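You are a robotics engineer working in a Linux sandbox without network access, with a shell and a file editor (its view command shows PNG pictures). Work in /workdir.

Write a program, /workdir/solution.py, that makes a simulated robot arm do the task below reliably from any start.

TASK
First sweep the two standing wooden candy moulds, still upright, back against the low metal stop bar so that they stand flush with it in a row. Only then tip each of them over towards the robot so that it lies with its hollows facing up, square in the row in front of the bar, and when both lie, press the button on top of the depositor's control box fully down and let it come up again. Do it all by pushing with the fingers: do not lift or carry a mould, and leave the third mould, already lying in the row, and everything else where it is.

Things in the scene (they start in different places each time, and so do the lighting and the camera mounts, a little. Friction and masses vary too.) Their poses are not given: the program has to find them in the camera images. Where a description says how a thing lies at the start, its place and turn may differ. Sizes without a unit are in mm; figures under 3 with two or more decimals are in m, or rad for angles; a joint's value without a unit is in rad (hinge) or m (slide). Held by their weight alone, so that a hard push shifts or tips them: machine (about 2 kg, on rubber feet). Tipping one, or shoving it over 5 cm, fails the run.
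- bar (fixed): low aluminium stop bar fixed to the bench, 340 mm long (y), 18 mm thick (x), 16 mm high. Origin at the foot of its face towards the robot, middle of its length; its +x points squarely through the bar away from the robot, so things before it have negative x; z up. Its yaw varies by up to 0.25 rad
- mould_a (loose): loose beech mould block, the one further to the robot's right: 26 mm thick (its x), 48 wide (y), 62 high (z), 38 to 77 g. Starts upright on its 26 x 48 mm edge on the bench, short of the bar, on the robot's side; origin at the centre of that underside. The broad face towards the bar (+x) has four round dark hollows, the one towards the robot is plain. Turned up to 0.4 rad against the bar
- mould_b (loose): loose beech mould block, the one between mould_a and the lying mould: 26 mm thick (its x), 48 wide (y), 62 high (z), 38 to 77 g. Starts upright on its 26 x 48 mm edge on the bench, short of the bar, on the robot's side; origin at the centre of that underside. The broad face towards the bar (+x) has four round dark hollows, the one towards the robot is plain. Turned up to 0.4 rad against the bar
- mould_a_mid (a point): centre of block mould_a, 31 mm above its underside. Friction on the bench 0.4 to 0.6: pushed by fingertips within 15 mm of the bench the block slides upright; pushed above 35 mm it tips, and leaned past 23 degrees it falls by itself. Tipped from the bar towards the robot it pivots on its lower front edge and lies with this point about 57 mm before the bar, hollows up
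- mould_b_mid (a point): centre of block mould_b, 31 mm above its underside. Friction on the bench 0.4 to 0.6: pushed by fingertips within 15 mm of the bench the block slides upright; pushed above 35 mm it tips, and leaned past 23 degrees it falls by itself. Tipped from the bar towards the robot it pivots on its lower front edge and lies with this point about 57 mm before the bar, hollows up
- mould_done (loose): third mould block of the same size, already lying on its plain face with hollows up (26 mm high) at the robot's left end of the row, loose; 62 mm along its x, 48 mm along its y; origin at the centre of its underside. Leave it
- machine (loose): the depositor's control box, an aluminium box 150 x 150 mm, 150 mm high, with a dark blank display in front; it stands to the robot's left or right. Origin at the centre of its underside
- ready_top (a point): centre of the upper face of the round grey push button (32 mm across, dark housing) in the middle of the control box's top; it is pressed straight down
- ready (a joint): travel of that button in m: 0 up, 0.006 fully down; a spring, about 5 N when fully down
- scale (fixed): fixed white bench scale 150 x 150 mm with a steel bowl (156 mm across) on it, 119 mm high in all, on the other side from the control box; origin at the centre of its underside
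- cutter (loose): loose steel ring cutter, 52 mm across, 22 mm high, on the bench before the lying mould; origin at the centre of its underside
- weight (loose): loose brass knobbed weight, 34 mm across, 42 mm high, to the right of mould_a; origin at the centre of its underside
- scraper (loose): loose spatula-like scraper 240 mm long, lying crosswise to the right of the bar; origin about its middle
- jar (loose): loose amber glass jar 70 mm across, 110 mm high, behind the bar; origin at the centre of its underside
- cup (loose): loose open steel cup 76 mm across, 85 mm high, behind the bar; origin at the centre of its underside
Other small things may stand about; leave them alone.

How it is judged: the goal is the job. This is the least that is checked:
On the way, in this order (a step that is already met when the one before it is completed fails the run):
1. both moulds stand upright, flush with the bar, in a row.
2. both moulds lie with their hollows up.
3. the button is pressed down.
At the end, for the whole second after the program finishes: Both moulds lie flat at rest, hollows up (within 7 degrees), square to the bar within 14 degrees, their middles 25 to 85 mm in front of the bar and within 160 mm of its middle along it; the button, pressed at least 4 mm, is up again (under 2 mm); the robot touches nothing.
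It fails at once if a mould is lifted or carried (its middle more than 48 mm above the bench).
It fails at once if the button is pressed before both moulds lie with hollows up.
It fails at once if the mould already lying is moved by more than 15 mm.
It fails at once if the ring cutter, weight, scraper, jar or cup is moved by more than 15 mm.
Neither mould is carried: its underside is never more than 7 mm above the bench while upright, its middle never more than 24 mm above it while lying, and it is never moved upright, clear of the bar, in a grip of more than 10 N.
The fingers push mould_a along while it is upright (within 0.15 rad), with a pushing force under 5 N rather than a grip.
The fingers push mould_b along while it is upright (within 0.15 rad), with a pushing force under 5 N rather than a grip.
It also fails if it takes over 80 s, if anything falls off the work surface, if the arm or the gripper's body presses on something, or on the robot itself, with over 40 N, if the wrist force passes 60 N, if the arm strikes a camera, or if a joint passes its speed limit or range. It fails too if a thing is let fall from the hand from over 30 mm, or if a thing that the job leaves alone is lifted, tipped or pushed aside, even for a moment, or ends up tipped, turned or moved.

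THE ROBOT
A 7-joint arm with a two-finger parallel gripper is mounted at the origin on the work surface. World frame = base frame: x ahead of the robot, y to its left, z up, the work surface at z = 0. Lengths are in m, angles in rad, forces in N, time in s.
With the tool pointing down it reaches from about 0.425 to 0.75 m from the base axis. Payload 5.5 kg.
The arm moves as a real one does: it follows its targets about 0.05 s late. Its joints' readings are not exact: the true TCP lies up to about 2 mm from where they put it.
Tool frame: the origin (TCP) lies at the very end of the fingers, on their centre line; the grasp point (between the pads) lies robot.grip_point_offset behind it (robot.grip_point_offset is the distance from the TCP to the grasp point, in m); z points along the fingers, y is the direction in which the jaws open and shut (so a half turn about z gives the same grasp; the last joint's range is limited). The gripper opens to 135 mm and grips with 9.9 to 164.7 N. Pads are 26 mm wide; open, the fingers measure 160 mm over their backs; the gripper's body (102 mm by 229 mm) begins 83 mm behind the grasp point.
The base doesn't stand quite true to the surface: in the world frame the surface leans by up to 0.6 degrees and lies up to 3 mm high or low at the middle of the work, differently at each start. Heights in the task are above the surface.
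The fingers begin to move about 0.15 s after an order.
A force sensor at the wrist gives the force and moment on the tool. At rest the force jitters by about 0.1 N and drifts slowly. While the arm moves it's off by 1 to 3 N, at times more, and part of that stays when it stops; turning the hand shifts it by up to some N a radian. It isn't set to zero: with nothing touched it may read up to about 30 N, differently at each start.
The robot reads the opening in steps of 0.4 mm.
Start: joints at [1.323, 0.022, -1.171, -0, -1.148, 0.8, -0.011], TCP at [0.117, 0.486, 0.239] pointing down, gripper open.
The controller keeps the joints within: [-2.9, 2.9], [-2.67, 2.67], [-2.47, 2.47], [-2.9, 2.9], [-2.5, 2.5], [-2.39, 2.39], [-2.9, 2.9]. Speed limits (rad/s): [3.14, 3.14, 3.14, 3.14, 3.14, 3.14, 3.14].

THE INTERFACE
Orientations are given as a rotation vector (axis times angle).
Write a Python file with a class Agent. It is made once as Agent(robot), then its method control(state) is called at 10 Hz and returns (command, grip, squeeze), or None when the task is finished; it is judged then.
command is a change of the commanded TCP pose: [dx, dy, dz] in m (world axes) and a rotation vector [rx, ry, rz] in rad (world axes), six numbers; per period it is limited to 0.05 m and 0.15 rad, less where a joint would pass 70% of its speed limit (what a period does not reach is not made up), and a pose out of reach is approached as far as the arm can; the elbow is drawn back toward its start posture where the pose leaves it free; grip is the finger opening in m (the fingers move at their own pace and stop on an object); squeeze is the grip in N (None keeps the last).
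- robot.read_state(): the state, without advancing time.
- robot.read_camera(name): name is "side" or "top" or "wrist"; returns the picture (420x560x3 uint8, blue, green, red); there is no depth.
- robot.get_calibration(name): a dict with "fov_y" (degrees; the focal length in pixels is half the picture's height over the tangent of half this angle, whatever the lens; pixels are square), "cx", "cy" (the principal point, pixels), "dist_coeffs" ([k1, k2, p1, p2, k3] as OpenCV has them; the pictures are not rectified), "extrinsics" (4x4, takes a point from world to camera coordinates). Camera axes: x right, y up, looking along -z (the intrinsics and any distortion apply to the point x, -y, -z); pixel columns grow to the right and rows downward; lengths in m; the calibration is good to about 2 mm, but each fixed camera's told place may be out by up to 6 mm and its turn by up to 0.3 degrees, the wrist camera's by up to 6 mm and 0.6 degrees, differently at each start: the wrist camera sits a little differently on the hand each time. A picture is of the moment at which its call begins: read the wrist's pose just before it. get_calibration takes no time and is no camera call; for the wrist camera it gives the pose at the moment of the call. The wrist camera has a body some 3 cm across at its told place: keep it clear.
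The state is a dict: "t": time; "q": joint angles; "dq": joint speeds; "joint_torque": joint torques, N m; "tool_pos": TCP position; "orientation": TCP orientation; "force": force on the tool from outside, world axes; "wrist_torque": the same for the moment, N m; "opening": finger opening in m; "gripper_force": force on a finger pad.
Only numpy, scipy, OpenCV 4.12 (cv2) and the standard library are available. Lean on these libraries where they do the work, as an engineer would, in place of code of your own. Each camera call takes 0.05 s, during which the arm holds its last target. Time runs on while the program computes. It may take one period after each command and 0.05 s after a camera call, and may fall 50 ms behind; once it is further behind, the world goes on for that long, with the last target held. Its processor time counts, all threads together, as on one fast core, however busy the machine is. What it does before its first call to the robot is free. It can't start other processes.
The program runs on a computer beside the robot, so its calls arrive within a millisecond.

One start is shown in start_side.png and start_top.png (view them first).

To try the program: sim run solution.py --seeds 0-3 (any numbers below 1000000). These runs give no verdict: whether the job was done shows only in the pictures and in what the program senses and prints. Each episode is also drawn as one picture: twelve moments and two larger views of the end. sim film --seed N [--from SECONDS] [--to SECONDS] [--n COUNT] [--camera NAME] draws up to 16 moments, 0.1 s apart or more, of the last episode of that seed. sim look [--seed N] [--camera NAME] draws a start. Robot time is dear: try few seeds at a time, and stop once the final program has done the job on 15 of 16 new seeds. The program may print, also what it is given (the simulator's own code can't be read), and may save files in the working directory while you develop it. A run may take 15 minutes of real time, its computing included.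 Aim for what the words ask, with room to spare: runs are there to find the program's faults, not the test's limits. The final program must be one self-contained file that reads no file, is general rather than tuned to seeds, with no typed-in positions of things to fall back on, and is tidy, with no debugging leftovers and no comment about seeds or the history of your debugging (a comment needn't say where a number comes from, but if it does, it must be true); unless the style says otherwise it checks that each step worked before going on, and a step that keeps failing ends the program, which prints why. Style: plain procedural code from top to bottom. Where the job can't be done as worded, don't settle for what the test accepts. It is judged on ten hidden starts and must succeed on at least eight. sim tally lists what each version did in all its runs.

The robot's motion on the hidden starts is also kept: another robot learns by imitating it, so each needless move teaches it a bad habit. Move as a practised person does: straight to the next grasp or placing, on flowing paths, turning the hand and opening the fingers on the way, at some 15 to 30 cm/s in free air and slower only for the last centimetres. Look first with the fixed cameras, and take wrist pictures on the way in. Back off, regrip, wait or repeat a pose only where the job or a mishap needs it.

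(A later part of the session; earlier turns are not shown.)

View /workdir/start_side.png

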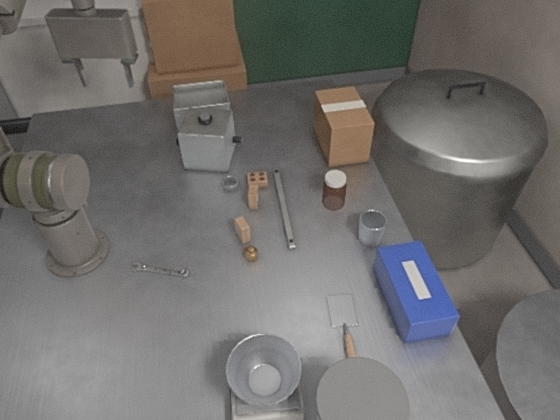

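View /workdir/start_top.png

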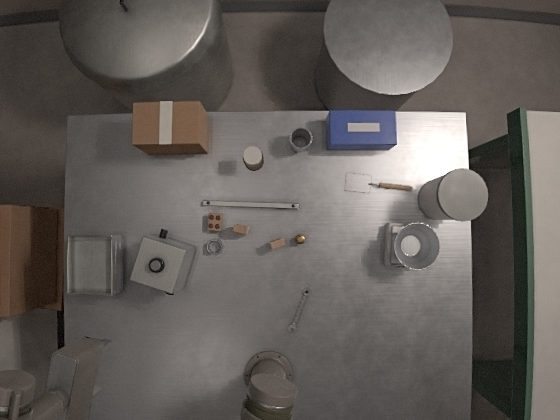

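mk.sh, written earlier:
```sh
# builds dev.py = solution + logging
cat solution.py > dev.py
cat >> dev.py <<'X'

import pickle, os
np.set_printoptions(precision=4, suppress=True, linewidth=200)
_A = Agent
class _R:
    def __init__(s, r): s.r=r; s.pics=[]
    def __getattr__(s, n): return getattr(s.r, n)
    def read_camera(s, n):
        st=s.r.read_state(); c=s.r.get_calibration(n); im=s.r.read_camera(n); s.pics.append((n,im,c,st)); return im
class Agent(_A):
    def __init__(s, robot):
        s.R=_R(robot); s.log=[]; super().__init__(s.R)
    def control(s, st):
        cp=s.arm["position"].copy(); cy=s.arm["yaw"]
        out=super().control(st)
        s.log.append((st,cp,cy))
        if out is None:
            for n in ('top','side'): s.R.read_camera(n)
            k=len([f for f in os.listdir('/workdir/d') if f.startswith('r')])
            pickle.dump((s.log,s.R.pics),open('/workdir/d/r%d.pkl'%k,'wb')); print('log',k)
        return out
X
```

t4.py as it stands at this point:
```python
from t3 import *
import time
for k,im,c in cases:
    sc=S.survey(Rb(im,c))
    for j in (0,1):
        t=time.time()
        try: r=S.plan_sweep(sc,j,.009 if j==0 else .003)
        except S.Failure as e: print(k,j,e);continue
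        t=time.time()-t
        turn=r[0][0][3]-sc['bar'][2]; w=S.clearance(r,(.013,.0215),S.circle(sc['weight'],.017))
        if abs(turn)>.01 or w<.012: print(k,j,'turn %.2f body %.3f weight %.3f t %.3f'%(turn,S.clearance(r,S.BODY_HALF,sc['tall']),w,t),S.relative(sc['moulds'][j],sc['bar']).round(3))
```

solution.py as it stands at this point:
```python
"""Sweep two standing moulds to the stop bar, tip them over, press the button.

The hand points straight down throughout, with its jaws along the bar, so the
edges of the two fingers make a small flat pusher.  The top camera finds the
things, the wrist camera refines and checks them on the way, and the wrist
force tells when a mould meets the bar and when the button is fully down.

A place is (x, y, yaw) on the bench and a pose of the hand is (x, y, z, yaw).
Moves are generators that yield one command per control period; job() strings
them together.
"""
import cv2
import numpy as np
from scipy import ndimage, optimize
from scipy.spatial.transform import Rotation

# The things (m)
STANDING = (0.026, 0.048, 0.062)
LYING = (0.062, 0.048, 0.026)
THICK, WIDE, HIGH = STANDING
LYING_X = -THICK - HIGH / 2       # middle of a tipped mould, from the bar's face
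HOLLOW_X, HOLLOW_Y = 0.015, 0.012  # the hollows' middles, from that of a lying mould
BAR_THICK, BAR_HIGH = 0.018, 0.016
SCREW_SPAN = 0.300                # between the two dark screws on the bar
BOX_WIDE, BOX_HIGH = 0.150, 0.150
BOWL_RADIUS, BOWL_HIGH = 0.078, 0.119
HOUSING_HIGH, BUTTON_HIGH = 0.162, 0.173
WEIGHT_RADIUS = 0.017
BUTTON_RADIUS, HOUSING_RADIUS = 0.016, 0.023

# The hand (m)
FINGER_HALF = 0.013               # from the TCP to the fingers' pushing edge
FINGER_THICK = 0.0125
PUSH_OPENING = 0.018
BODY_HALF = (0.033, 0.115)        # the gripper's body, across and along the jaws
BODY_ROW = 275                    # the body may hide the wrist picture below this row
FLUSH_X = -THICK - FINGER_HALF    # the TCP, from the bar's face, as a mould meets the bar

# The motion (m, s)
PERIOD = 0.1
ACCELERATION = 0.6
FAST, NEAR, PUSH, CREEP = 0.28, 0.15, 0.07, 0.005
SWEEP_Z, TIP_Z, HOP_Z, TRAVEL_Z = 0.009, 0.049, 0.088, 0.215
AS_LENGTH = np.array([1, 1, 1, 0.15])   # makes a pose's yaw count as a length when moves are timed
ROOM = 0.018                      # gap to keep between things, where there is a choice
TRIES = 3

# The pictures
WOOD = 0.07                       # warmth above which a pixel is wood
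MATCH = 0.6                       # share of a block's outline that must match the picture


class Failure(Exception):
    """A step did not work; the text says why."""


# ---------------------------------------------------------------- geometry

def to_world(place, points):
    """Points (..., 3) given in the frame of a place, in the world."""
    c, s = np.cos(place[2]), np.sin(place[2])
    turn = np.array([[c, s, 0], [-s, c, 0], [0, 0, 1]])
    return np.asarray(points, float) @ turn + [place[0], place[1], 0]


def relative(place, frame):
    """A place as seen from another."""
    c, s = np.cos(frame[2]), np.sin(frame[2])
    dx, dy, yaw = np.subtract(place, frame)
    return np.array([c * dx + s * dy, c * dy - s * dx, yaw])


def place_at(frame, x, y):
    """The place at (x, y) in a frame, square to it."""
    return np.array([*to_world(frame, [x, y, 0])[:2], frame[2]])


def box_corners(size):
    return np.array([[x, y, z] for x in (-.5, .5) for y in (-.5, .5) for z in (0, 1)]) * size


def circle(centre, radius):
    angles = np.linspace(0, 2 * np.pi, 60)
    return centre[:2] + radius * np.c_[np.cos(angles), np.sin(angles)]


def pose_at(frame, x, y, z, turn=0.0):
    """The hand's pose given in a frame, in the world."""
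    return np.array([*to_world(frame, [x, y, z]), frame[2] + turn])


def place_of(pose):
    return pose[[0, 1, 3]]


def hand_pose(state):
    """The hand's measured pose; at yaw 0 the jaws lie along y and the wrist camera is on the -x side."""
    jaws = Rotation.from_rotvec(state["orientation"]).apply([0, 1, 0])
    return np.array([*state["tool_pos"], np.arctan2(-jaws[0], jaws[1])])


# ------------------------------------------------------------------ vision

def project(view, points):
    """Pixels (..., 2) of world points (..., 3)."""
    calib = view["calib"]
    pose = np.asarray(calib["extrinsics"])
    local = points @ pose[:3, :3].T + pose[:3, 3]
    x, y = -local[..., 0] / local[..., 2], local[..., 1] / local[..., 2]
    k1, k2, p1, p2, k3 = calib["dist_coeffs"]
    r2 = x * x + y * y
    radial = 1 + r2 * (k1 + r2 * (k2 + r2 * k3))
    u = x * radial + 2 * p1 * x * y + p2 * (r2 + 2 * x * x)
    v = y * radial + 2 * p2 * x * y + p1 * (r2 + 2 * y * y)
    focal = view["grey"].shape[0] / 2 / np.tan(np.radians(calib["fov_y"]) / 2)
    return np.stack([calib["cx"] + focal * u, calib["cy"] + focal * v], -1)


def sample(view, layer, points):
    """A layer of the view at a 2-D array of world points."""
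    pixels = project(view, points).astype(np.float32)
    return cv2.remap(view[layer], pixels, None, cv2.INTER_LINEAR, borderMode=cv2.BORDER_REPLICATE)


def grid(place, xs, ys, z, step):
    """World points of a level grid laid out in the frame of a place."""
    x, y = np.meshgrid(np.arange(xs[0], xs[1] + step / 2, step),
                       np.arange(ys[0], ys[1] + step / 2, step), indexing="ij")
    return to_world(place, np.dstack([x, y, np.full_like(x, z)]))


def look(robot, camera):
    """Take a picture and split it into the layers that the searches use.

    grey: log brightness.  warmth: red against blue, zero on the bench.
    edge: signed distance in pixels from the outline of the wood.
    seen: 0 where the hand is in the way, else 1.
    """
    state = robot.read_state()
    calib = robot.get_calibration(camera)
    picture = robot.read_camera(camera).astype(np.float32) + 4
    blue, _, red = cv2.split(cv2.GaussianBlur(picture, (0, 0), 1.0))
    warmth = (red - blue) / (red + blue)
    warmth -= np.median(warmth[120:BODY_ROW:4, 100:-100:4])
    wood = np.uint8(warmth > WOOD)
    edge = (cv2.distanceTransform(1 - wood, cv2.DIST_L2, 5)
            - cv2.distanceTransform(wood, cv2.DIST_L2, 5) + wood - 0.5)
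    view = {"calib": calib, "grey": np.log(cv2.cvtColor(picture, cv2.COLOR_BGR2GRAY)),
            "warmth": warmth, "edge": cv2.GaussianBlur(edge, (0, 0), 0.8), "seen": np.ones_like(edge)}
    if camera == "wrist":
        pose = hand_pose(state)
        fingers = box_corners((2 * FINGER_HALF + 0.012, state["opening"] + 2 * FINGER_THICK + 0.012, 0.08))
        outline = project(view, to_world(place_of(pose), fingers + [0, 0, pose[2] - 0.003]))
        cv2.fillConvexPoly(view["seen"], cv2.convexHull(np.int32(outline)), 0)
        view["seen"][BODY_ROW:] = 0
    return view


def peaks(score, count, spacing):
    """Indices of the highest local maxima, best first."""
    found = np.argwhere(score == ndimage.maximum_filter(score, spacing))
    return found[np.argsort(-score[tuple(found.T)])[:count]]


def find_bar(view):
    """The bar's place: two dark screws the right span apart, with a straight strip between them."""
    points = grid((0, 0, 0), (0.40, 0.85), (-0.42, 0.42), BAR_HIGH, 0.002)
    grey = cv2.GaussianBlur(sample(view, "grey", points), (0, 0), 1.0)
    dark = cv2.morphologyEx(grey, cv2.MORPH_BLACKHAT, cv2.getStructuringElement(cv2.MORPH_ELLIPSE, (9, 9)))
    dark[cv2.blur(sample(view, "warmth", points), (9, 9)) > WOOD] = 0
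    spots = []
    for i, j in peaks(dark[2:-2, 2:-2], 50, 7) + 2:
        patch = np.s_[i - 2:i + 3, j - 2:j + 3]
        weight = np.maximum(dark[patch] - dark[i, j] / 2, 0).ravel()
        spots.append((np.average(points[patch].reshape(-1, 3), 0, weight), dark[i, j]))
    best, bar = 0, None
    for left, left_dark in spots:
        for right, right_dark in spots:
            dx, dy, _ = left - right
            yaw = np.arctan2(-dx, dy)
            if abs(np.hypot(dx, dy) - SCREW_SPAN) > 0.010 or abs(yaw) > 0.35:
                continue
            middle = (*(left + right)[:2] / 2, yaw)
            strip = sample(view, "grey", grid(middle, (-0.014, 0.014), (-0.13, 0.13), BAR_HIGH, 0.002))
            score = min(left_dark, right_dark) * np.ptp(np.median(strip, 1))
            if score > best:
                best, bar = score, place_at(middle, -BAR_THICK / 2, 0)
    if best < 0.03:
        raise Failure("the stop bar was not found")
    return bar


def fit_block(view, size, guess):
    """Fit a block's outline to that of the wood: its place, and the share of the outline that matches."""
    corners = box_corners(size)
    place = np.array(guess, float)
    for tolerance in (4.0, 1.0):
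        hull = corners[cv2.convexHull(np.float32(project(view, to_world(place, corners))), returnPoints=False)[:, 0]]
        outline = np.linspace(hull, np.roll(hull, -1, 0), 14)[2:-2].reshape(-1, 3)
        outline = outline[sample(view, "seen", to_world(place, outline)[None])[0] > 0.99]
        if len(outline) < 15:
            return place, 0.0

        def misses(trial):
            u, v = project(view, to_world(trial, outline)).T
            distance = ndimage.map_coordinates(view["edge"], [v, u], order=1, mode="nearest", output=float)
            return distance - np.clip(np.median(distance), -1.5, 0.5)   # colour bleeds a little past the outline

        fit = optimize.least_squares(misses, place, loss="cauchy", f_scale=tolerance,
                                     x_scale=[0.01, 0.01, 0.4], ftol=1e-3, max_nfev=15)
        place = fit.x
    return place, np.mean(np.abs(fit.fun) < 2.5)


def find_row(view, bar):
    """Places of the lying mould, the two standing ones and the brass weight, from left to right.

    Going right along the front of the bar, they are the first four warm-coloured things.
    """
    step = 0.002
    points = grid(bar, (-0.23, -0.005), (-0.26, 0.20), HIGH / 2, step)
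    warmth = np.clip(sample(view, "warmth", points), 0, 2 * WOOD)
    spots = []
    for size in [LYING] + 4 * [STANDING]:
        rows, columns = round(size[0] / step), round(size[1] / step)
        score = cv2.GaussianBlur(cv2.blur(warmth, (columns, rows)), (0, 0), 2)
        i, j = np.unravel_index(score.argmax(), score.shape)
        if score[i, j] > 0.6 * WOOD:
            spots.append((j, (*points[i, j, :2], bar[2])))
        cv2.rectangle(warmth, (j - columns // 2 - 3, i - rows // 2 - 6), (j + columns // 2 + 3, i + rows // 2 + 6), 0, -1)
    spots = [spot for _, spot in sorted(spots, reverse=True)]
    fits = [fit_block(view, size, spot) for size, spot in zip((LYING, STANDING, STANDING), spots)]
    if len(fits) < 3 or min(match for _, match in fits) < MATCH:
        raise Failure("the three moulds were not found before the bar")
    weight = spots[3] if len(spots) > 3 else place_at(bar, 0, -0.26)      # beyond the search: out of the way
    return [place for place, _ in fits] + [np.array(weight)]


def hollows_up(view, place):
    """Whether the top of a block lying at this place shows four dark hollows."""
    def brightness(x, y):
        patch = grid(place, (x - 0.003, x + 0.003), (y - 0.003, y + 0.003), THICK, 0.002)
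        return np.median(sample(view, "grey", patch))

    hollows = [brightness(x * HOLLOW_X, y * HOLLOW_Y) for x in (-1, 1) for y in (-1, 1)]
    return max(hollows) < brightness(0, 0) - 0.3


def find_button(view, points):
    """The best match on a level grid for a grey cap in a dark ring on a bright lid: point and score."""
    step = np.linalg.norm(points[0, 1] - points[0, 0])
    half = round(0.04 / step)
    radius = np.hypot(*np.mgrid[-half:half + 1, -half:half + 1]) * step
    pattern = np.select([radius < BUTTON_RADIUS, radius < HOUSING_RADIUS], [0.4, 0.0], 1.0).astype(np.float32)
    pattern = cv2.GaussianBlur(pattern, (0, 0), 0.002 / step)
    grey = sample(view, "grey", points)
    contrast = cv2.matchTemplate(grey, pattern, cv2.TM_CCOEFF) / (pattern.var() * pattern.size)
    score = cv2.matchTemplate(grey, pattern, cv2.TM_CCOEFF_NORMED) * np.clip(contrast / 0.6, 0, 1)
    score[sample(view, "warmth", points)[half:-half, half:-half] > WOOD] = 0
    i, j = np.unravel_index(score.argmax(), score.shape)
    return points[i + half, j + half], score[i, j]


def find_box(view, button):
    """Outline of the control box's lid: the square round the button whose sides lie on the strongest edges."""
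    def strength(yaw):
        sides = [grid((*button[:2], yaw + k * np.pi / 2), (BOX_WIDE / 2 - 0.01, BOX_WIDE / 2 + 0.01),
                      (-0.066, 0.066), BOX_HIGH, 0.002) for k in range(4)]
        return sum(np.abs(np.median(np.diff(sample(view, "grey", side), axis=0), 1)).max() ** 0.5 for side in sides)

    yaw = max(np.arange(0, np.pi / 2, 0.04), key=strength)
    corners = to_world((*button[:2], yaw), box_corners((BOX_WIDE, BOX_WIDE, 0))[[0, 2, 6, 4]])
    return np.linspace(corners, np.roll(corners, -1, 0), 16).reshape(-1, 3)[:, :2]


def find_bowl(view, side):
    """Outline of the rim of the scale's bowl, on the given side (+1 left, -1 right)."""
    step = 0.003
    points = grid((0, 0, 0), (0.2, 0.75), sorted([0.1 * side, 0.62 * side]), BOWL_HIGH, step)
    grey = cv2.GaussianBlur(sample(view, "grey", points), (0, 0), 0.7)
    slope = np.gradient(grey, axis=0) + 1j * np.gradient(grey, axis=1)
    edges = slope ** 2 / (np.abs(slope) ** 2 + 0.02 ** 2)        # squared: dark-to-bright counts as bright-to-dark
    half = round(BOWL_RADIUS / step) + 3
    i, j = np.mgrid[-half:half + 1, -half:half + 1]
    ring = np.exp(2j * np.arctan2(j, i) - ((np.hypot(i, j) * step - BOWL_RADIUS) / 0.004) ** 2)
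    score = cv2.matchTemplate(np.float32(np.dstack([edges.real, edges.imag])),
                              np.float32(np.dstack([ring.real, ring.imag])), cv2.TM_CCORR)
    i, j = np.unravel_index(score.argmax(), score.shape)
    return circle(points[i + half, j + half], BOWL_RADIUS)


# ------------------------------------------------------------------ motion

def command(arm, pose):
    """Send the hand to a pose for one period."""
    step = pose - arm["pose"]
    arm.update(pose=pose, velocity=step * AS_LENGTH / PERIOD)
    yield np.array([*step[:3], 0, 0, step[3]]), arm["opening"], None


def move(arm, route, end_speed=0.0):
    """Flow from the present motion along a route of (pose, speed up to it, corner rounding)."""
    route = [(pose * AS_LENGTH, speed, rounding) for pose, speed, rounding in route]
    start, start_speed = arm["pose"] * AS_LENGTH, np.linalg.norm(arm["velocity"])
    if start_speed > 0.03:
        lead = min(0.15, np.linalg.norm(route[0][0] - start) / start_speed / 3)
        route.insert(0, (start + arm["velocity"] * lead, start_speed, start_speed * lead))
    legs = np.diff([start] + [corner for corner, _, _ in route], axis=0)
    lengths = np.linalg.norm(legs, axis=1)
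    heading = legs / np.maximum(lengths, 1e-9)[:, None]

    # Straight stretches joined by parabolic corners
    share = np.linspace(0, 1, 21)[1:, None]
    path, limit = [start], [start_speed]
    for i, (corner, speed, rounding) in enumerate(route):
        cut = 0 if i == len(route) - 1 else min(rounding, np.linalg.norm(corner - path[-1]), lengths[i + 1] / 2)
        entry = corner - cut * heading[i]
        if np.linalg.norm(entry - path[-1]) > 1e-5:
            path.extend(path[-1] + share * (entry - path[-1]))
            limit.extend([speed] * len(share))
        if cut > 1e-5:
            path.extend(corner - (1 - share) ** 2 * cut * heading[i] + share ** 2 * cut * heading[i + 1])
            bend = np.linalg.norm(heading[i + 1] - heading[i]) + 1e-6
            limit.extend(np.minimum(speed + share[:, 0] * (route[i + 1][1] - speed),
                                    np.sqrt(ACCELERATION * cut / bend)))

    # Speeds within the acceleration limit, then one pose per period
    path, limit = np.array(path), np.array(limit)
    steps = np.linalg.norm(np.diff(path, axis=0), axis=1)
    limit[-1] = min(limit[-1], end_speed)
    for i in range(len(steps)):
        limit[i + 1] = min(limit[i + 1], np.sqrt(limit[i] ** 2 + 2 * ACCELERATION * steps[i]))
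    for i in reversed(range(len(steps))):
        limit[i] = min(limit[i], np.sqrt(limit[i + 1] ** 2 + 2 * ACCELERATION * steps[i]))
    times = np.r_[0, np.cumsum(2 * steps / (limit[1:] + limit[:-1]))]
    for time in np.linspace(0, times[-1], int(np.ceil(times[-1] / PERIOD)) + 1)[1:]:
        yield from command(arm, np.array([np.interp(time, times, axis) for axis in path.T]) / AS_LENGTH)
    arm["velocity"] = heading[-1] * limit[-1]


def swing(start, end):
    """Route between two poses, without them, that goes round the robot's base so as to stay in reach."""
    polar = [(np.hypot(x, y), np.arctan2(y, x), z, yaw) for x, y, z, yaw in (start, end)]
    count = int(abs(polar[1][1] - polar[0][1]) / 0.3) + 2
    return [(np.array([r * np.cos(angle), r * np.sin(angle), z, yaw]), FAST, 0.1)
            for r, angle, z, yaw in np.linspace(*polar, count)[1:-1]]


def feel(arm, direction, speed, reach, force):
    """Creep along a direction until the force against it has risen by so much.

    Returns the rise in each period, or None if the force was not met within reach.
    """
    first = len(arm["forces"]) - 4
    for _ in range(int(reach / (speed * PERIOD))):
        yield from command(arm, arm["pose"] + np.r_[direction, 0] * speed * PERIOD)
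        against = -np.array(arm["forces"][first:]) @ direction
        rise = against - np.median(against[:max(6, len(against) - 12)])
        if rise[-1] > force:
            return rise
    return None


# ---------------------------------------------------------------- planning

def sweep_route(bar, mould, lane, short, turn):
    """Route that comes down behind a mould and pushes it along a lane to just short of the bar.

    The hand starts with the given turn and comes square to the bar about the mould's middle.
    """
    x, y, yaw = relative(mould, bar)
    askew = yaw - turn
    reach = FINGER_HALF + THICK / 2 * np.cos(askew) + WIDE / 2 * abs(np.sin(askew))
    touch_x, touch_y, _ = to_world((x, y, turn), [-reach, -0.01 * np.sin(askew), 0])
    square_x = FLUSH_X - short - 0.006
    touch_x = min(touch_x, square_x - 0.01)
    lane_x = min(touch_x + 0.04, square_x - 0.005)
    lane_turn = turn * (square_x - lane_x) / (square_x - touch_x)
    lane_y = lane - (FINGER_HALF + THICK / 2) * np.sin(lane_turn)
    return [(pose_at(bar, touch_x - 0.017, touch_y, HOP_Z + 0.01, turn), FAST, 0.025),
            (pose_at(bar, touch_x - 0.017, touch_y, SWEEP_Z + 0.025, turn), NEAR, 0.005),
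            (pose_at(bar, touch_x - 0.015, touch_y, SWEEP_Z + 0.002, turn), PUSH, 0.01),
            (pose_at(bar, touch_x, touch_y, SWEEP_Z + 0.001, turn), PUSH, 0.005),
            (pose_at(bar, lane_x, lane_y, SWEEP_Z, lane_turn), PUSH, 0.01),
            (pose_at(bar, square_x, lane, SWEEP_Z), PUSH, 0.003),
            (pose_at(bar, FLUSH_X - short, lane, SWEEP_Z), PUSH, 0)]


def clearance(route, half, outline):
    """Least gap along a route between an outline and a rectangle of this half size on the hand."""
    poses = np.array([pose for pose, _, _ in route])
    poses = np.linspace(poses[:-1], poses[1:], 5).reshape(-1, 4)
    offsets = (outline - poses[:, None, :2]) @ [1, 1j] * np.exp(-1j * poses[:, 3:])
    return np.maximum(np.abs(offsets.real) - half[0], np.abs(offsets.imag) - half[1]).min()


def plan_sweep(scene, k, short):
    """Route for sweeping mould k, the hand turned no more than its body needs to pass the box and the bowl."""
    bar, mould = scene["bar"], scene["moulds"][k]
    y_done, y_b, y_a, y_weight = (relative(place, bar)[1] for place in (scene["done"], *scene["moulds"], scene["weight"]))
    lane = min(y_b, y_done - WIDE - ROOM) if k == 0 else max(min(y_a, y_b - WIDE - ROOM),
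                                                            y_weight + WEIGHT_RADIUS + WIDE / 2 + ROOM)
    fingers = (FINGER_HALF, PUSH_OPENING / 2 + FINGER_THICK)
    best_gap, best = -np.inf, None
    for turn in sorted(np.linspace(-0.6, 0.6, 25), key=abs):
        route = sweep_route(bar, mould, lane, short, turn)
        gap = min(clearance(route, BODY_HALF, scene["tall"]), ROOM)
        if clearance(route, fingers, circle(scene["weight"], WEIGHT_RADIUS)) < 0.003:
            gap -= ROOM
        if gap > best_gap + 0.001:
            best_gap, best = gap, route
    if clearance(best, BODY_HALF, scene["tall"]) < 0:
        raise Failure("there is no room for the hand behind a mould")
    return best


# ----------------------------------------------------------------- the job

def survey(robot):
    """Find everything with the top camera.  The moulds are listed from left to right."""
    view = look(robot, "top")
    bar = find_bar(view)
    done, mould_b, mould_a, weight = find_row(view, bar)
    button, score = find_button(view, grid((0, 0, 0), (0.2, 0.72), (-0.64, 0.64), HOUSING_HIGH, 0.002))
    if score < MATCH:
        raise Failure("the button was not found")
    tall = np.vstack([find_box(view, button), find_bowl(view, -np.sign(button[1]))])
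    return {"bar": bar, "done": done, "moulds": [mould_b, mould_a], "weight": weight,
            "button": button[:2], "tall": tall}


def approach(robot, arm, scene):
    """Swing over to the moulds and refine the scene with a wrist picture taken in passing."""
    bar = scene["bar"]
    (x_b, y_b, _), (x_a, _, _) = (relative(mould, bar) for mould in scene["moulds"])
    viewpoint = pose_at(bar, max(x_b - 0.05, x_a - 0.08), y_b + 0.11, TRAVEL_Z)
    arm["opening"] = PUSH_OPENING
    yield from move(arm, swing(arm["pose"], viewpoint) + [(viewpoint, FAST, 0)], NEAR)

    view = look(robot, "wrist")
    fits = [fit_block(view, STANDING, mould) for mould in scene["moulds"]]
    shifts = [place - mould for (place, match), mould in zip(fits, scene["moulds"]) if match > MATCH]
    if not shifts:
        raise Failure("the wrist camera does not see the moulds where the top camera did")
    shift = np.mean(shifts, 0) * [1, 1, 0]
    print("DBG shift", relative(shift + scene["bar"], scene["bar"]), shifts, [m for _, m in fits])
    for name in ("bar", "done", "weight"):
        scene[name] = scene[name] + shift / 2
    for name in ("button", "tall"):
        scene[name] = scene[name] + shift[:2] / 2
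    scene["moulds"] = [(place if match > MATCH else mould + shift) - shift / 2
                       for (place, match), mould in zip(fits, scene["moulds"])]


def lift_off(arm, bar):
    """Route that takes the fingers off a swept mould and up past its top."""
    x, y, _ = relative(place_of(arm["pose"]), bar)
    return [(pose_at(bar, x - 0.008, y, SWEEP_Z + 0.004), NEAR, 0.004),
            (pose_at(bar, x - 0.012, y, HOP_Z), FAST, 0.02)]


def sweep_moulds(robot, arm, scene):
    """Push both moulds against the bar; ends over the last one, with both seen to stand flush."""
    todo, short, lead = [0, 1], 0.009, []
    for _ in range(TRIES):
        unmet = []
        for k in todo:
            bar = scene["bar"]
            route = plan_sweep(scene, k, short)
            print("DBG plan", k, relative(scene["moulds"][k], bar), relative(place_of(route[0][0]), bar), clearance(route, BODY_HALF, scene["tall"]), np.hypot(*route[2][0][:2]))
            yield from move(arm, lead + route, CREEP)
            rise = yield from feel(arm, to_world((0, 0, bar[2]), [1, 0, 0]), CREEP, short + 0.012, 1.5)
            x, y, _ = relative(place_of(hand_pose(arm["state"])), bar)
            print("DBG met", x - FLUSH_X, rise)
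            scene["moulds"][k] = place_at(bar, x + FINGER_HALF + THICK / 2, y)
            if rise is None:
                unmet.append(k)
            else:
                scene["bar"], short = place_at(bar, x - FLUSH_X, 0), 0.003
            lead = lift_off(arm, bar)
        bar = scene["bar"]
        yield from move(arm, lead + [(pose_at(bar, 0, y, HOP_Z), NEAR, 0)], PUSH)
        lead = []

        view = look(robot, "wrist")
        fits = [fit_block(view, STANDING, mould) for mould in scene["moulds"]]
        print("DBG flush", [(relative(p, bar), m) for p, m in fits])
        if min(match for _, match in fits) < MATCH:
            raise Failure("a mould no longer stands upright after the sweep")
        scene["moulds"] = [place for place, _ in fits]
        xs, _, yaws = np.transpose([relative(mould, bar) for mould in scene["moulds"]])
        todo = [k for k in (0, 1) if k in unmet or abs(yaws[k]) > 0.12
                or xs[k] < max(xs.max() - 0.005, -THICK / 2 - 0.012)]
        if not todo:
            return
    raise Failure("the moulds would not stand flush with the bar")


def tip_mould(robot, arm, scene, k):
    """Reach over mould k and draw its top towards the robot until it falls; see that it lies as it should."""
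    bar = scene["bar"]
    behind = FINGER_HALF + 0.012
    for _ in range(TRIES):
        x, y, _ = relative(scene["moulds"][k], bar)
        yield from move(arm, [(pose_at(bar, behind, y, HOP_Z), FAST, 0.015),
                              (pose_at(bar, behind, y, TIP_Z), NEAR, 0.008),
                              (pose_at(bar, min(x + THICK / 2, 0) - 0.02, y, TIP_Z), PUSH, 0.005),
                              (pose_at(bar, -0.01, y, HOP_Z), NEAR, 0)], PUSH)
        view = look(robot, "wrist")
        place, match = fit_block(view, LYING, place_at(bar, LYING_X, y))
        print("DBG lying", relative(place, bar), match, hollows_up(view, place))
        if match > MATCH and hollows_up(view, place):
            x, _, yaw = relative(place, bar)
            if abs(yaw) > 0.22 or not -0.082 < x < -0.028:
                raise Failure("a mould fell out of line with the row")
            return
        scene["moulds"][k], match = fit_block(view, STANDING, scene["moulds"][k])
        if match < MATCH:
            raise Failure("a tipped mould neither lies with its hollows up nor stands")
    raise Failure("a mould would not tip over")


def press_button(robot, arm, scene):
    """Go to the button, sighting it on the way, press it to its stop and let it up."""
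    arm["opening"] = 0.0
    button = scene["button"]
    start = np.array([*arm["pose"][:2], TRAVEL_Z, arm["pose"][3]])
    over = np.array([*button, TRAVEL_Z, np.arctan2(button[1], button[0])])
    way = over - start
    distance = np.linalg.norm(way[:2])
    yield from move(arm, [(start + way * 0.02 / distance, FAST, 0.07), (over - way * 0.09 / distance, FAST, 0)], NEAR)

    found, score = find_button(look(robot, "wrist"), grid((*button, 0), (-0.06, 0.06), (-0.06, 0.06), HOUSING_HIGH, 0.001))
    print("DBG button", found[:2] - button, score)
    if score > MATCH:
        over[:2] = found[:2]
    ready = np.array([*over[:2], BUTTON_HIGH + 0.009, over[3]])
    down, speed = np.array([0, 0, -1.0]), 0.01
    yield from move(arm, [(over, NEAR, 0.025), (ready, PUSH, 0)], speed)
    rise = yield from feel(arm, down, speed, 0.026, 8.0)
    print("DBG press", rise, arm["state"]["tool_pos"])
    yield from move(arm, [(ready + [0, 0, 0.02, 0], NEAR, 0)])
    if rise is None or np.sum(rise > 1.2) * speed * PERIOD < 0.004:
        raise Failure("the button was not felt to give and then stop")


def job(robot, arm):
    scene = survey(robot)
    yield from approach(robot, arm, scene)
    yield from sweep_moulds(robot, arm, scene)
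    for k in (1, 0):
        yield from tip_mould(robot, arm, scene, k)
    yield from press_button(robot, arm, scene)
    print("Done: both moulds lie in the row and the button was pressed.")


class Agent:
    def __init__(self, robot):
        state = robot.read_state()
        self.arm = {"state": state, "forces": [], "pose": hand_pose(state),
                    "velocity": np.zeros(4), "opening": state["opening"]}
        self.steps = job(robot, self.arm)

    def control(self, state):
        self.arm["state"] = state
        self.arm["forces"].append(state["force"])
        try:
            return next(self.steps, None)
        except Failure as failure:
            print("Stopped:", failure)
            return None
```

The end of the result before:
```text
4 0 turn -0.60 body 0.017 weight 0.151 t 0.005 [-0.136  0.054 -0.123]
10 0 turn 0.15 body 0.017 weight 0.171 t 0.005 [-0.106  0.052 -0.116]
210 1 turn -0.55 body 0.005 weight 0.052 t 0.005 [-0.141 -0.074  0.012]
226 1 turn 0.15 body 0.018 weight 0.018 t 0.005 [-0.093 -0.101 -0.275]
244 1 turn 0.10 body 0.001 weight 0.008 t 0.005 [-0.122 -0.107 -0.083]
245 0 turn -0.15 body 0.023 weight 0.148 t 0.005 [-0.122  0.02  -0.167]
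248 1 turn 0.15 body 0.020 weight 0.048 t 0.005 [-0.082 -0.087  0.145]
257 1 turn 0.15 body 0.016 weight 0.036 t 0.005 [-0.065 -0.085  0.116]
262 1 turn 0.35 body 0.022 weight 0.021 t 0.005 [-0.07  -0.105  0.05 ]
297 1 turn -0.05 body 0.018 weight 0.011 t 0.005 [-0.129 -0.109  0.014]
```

```bash
cd /workdir; python3 - <<'E'
s=open('solution.py').read()
def rep(a,b,n=1):
    global s
    assert s.count(a)>=1,a
    s=s.replace(a,b)
rep("The hand points straight down throughout, with its jaws along the bar, so the\nedges of the two fingers make a small flat pusher.  The top camera finds the\nthings, the wrist camera refines and checks them on the way, and the wrist\nforce tells when a mould meets the bar and when the button is fully down.",
"The hand points down with its jaws along the bar, so the edges of the two\nfingers make a small flat pusher.  The top camera finds the things, the wrist\ncamera refines and checks them on the way, and the wrist force tells when a\nmould meets the bar and when the button is fully down.")
rep("A place is (x, y, yaw) on the bench and a pose of the hand is (x, y, z, yaw).\nMoves are generators that yield one command per control period; job() strings\nthem together.",
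"A place is (x, y, yaw) on the bench; a pose of the hand is (x, y, z, yaw, lean),\nwhere a positive lean tilts the gripper's body to the right.  Moves are generators\nthat yield one command per control period; job() strings them together.")
rep("turn=0.0):","turn=0.0, lean=0.0):");rep("frame[2] + turn])","frame[2] + turn, lean])")
rep("np.arctan2(-jaws[0], jaws[1])])","np.arctan2(-jaws[0], jaws[1]), np.arcsin(jaws[2])])")
rep("np.array([1, 1, 1, 0.15])   # makes a pose's yaw count as a length","np.array([1, 1, 1, 0.15, 0.15])   # makes a pose's angles count as lengths")
rep("BODY_ROW = 275  ","BODY_UP = 0.094                   # from the TCP to the body's underside\nBODY_ROW = 275  ")
rep('''    step = pose - arm["pose"]
''','''    step = pose - arm["pose"]
    turn = Rotation.from_euler("ZX", pose[3:]) * Rotation.from_euler("ZX", arm["pose"][3:]).inv()
''')
rep("np.array([*step[:3], 0, 0, step[3]])","np.r_[step[:3], turn.as_rotvec()]")
rep("for x, y, z, yaw in (start, end)","for x, y, z, yaw, _ in (start, end)");rep("z, yaw]), FAST, 0.1)","z, yaw, 0]), FAST, 0.1)")
rep("np.r_[direction, 0]","np.r_[direction, 0, 0]")
rep("np.zeros(4)","np.zeros(5)")
rep('arm["pose"][3]])','arm["pose"][3], 0])');rep("np.arctan2(button[1], button[0])])","np.arctan2(button[1], button[0]), 0])")
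rep("0.009, over[3]])","0.009, *over[3:]])");rep("[0, 0, 0.02, 0]","[0, 0, 0.02, 0, 0]")
a=s.index('def sweep_route');b=s.index('# ----------------------------------------------------------------- the job')
s=s[:a]+'''def sweep_route(bar, mould, lane, short, turn, lean):
    """Route that comes down behind a mould and pushes it along a lane to just short of the bar.

    The hand starts with the given turn and lean, and comes square to the bar as it pushes.
    """
    x, y, yaw = relative(mould, bar)
    askew = yaw - turn
    reach = FINGER_HALF + THICK / 2 * np.cos(askew) + WIDE / 2 * abs(np.sin(askew))
    touch_x, touch_y, _ = to_world((x, y, turn), [-reach, -0.01 * np.sin(askew), 0])
    square_x = FLUSH_X - short - 0.006
    touch_x = min(touch_x, square_x - 0.01)
    lane_x = min(touch_x + 0.04, square_x - 0.005)
    left = (square_x - lane_x) / (square_x - touch_x)     # share of the turn and lean that is left there
    lane_y = lane - (FINGER_HALF + THICK / 2) * np.sin(left * turn)
    dip = PUSHER_HALF[1] * abs(lean)                      # of the lower fingertip
    return [(pose_at(bar, touch_x - 0.017, touch_y, HOP_Z + 0.01, turn, lean), FAST, 0.025),
            (pose_at(bar, touch_x - 0.017, touch_y, SWEEP_Z + dip + 0.025, turn, lean), NEAR, 0.005),
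            (pose_at(bar, touch_x - 0.015, touch_y, SWEEP_Z + dip + 0.002, turn, lean), PUSH, 0.01),
            (pose_at(bar, touch_x, touch_y, SWEEP_Z + dip + 0.001, turn, lean), PUSH, 0.005),
            (pose_at(bar, lane_x, lane_y, SWEEP_Z + left * dip, left * turn, left * lean), PUSH, 0.01),
            (pose_at(bar, square_x, lane, SWEEP_Z), PUSH, 0.003),
            (pose_at(bar, FLUSH_X - short, lane, SWEEP_Z), PUSH, 0)]


def clearance(route, half, up, outline):
    """Least gap along a route between an outline and a rectangle on the hand, so far up from the TCP."""
    poses = np.array([pose for pose, _, _ in route])
    poses = np.linspace(poses[:-1], poses[1:], 5).reshape(-1, 5)
    offsets = (outline - poses[:, None, :2]) @ [1, 1j] * np.exp(-1j * poses[:, 3:4]) + 1j * up * np.sin(poses[:, 4:])
    return np.maximum(np.abs(offsets.real) - half[0], np.abs(offsets.imag) - half[1]).min()


def plan_sweep(scene, k, short):
    """Route for sweeping mould k, with no more turn and lean than it takes to pass the box and the bowl."""
    bar, mould = scene["bar"], scene["moulds"][k]
    y_b, y_a = (relative(place, bar)[1] for place in scene["moulds"])
    if k == 0:
        lane = min(y_b, relative(scene["done"], bar)[1] - WIDE - ROOM)
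    else:
        lane = max(min(y_a, y_b - WIDE - ROOM), relative(scene["weight"], bar)[1] + WEIGHT_RADIUS + WIDE / 2 + ROOM)
    weight = circle(scene["weight"], WEIGHT_RADIUS)
    choices = [(turn, lean) for turn in np.linspace(-0.4, 0.4, 9) for lean in np.linspace(-0.2, 0.2, 5)]
    best_gap, best = 0, None
    for turn, lean in sorted(choices, key=lambda choice: np.hypot(*choice)):
        route = sweep_route(bar, mould, lane, short, turn, lean)
        gap = min(clearance(route, BODY_HALF, BODY_UP, scene["tall"]),
                  clearance(route, PUSHER_HALF, 0.02, weight) + 0.008, 0.012)
        if gap > best_gap + 0.001:
            best_gap, best = gap, route
    if best is None:
        raise Failure("there is no room for the hand behind a mould")
    return best


'''+s[b:]
rep("BODY_HALF = ","PUSHER_HALF = (FINGER_HALF, PUSH_OPENING / 2 + FINGER_THICK)\nBODY_HALF = ")
rep('relative(place_of(route[0][0]), bar), clearance(route, BODY_HALF, scene','relative(place_of(route[0][0]), bar), route[0][0][4], clearance(route, BODY_HALF, BODY_UP, scene')
open('solution.py','w').write(s)
E
sed -i 's/(.013,.0215),/(.013,.0215),.02,/; s/S.BODY_HALF,/S.BODY_HALF,.094,/; s/abs(turn)>.01/abs(turn)+abs(r[0][0][4])>.01/; s/print(k,j,.turn/print(k,j,r[0][0][4].round(1),\x27turn/' t4.py; python3 t4.py; sh mk.sh; sim run dev.py --seeds 1-4
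```

```text
4 0 0.2 turn 0.10 body 0.012 weight 0.191 t 0.009 [-0.136  0.054 -0.123]
10 0 0.0 turn 0.10 body 0.014 weight 0.173 t 0.009 [-0.106  0.052 -0.116]
210 1 -0.2 turn -0.40 body 0.014 weight 0.055 t 0.008 [-0.141 -0.074  0.012]
226 1 0.0 turn 0.10 body 0.014 weight 0.020 t 0.008 [-0.093 -0.101 -0.275]
244 1 0.0 turn 0.10 body 0.001 weight 0.008 t 0.008 [-0.122 -0.107 -0.083]
245 0 0.0 turn -0.10 body 0.017 weight 0.151 t 0.009 [-0.122  0.02  -0.167]
248 1 0.0 turn 0.10 body 0.017 weight 0.049 t 0.008 [-0.082 -0.087  0.145]
257 1 0.0 turn 0.10 body 0.014 weight 0.038 t 0.008 [-0.065 -0.085  0.116]
262 1 -0.2 turn 0.00 body 0.013 weight 0.024 t 0.008 [-0.07  -0.105  0.05 ]
297 1 0.0 turn 0.00 body 0.016 weight 0.011 t 0.008 [-0.129 -0.109  0.014]
seed 1: ran (25.47 s, 0.07 s of it while the program computed)
  peaks (forces smoothed over 0.04 s; joint_speed as a share of its limit): {'wrist_N': 13.17, 'joint_speed': 0.17}
  printed:
    DBG shift [ 0.0053 -0.0143  0.    ] [array([ 0.0078, -0.0126,  0.1133]), array([ 0.0088, -0.013 ,  0.2215])] [np.float64(1.0), np.float64(1.0)]
    DBG plan 0 [-0.0964  0.0118  0.0896] [-0.1415  0.0109  0.    ] 0.0 0.08596606750392773 0.5339493866097352
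    DBG met -0.0017863210747404087 [ 0.0273 -0.3928  0.0892 -0.2201 -0.113  -0.0273  0.1674  0.2576  0.5397  0.1432  0.3824  0.3919  0.5743  0.1212  0.1982  0.0218  0.0126 -0.1952  0.8878  2.6004]
    DBG plan 1 [-0.1127 -0.0803  0.0199] [-0.1562 -0.0805  0.    ] 0.0 0.178131592487018 0.5291982053864676
    DBG met 0.00016760343571362718 [-0.133   0.4078  0.3045 -0.0683 -0.1779  0.0683 -0.0343  0.0713  0.0127  0.6029  1.2886  3.1576]
    DBG flush [(array([-0.0124,  0.0056, -0.0467]), np.float64(1.0)), (array([-0.0111, -0.0837, -0.007 ]), np.float64(1.0))]
    DBG lying [-0.0538 -0.0838  0.0017] 1.0 True
    DBG lying [-0.0541  0.0059 -0.0097] 1.0 True
    DBG button [-0.004 -0.003] 0.6816795
    DBG press [ 0.8902  0.0923 -0.125  -0.9374 -0.5956  0.     -0.33    0.1316  0.0571  0.0157  0.1515  0.2057  0.1505  1.5473  2.0491  2.7383  3.1038  3.7611  4.3972  4.7489 13.611 ] [ 0.4779 -0.4715  0.1669]
    Done: both moulds lie in the row and the button was pressed.
    log 2
seed 2: ran (24.69 s, 0.09 s of it while the program computed)
  peaks (forces smoothed over 0.04 s; joint_speed as a share of its limit): {'wrist_N': 11.68, 'joint_speed': 0.22}
  printed:
    DBG shift [-0.0047  0.0027  0.    ] [array([-0.0037,  0.0022, -0.0694]), array([-0.0044,  0.005 , -0.178 ])] [np.float64(1.0), np.float64(1.0)]
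    DBG plan 0 [-0.1181  0.0372 -0.2783] [-0.1672  0.0399  0.    ] 0.0 0.01775254887974248 0.5052481834551478
    DBG met -0.0055154400756043595 [-0.2278  0.0419 -0.197  -0.0419  0.3317  0.1222 -0.1395 -0.2064  0.0947 -0.0555  0.1609  2.18  ]
    DBG plan 1 [-0.0869 -0.0624 -0.368 ] [-0.1377 -0.0588  0.    ] 0.0 0.07351118060489421 0.4885813518917966
    DBG met 0.00026267031227981963 [ 0.4478  0.4932  0.0082 -0.7523 -0.0082 -0.1501 -0.4215 -0.1197 -0.2532  0.0007  1.1869  2.69  ]
    DBG flush [(array([-0.0098,  0.0336, -0.0338]), np.float64(1.0)), (array([-0.0094, -0.0662, -0.0441]), np.float64(1.0))]
    DBG lying [-0.0539 -0.0661 -0.0037] 1.0 True
    DBG lying [-0.0539  0.0345 -0.0006] 1.0 True
    DBG button [ 0.    -0.002] 0.7347441
    DBG press [-0.0473  0.0035 -0.0094 -0.5638 -0.0909  0.0624  0.0038 -0.0035  0.1181  0.1174 -0.1254  0.0601  0.1541  0.4765  0.3448  0.5004  0.2415  1.836   2.5269  3.1698  3.7178  4.102   4.4636 13.0751] [ 0.4238 -0.2823  0.1633]
    Done: both moulds lie in the row and the button was pressed.
    log 4
seed 3: ran (26.19 s, 0.09 s of it while the program computed)
  peaks (forces smoothed over 0.04 s; joint_speed as a share of its limit): {'wrist_N': 14.06, 'joint_speed': 0.17}
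  printed:
    DBG shift [0.0002 0.0047 0.    ] [array([-0.0005,  0.0053,  0.0619]), array([0.0004, 0.0041, 0.0496])] [np.float64(1.0), np.float64(1.0)]
    DBG plan 0 [-0.0833  0.0156  0.0596] [-0.1277  0.015   0.    ] 0.0 0.1387951161905442 0.5146624505853988
    DBG met -0.0013674234235903013 [-0.1679  0.1284 -0.154  -0.0115  0.2196  0.047  -0.2053  0.0115 -0.2664 -0.0298 -0.0294  0.213   0.1095  0.1776  0.1586  0.1576  0.3437  0.3946  0.3614  1.6122]
    DBG plan 1 [-0.1323 -0.079  -0.2042] [-0.1799 -0.0769  0.    ] 0.0 0.04883154761502563 0.496000454318025
    DBG met 0.0003151207845896939 [ 0.7405 -0.2913  0.0639 -0.1765  0.1204 -0.0639 -0.0028 -0.0349  0.1696  0.3361  0.3819  2.528 ]
    DBG flush [(array([-0.0161,  0.0182, -0.0975]), np.float64(0.9666666666666667)), (array([-0.016 , -0.0787, -0.0608]), np.float64(0.9210526315789473))]
    DBG lying [-0.0586 -0.0776  0.0057] 1.0 True
    DBG lying [-0.0591  0.0193 -0.0074] 1.0 True
    DBG button [-0.009 -0.005] 0.7280631
    DBG press [-0.0984 -1.1126 -0.6549 -0.223   0.0627  0.0216  0.1871  0.2282  0.3122  0.0932 -0.0216 -0.0288 -0.0797 -0.1847 -0.1358 -0.057   1.161   1.4636  2.3136  2.8803  3.7539  4.3481  4.7581 14.3561] [0.5074 0.3515 0.1639]
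    Done: both moulds lie in the row and the button was pressed.
    log 1
seed 4: ran (25.48 s, 0.08 s of it while the program computed)
  peaks (forces smoothed over 0.04 s; joint_speed as a share of its limit): {'wrist_N': 10.64, 'joint_speed': 0.23}
  printed:
    DBG shift [0.0006 0.0012 0.    ] [array([0.0001, 0.0027, 0.1331]), array([ 0.0016, -0.0007, -0.0573])] [np.float64(1.0), np.float64(0.8666666666666667)]
    DBG plan 0 [-0.0699  0.0359  0.0211] [-0.1134  0.0357  0.    ] 0.0 0.06340335756430329 0.5934820268210269
    DBG met 0.0016783894634177232 [-0.1951  0.0962  0.4603 -0.6476 -0.0492  0.      0.0026  0.1462 -0.1309 -0.1641 -0.0973  0.177  -0.1662  0.1209  0.2152  0.0476 -0.1354 -0.4121 -0.5796 -0.3469 -0.5834 -0.6274 -0.4397 -0.236
     -0.1191  0.7577  2.863 ]
    DBG plan 1 [-0.0901 -0.0821 -0.1661] [-0.1369 -0.0805  0.    ] 0.0 0.09570135419060606 0.532089357212503
    DBG met 0.0007423434559835559 [-0.0968  0.2879 -0.0351 -0.301   0.4795  0.0351 -0.0977 -0.1042  0.0433  0.1051  0.2688  1.1667  2.4106]
    DBG flush [(array([-0.0175,  0.0334, -0.0385]), np.float64(1.0)), (array([-0.0161, -0.0819,  0.0396]), np.float64(1.0))]
    DBG lying [-0.0579 -0.0819  0.011 ] 1.0 True
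    DBG lying [-0.0583  0.0352  0.0137] 1.0 True
    DBG button [0.004 0.001] 0.73894405
    DBG press [ 1.4949  0.4672 -0.1921 -0.6022 -0.1476  0.1476  0.0158 -0.0654  0.115   1.4053  1.5002  2.494   2.9248  3.9429  3.9169  4.7396 12.6303] [ 0.4484 -0.3884  0.1703]
    Done: both moulds lie in the row and the button was pressed.
    log 3
seed 1 drawn, picture: /workdir/pics/film_17_1.png
seed 2 drawn, picture: /workdir/pics/film_17_2.png
seed 3 drawn, picture: /workdir/pics/film_17_3.png
seed 4 drawn, picture: /workdir/pics/film_17_4.png
4 run
```

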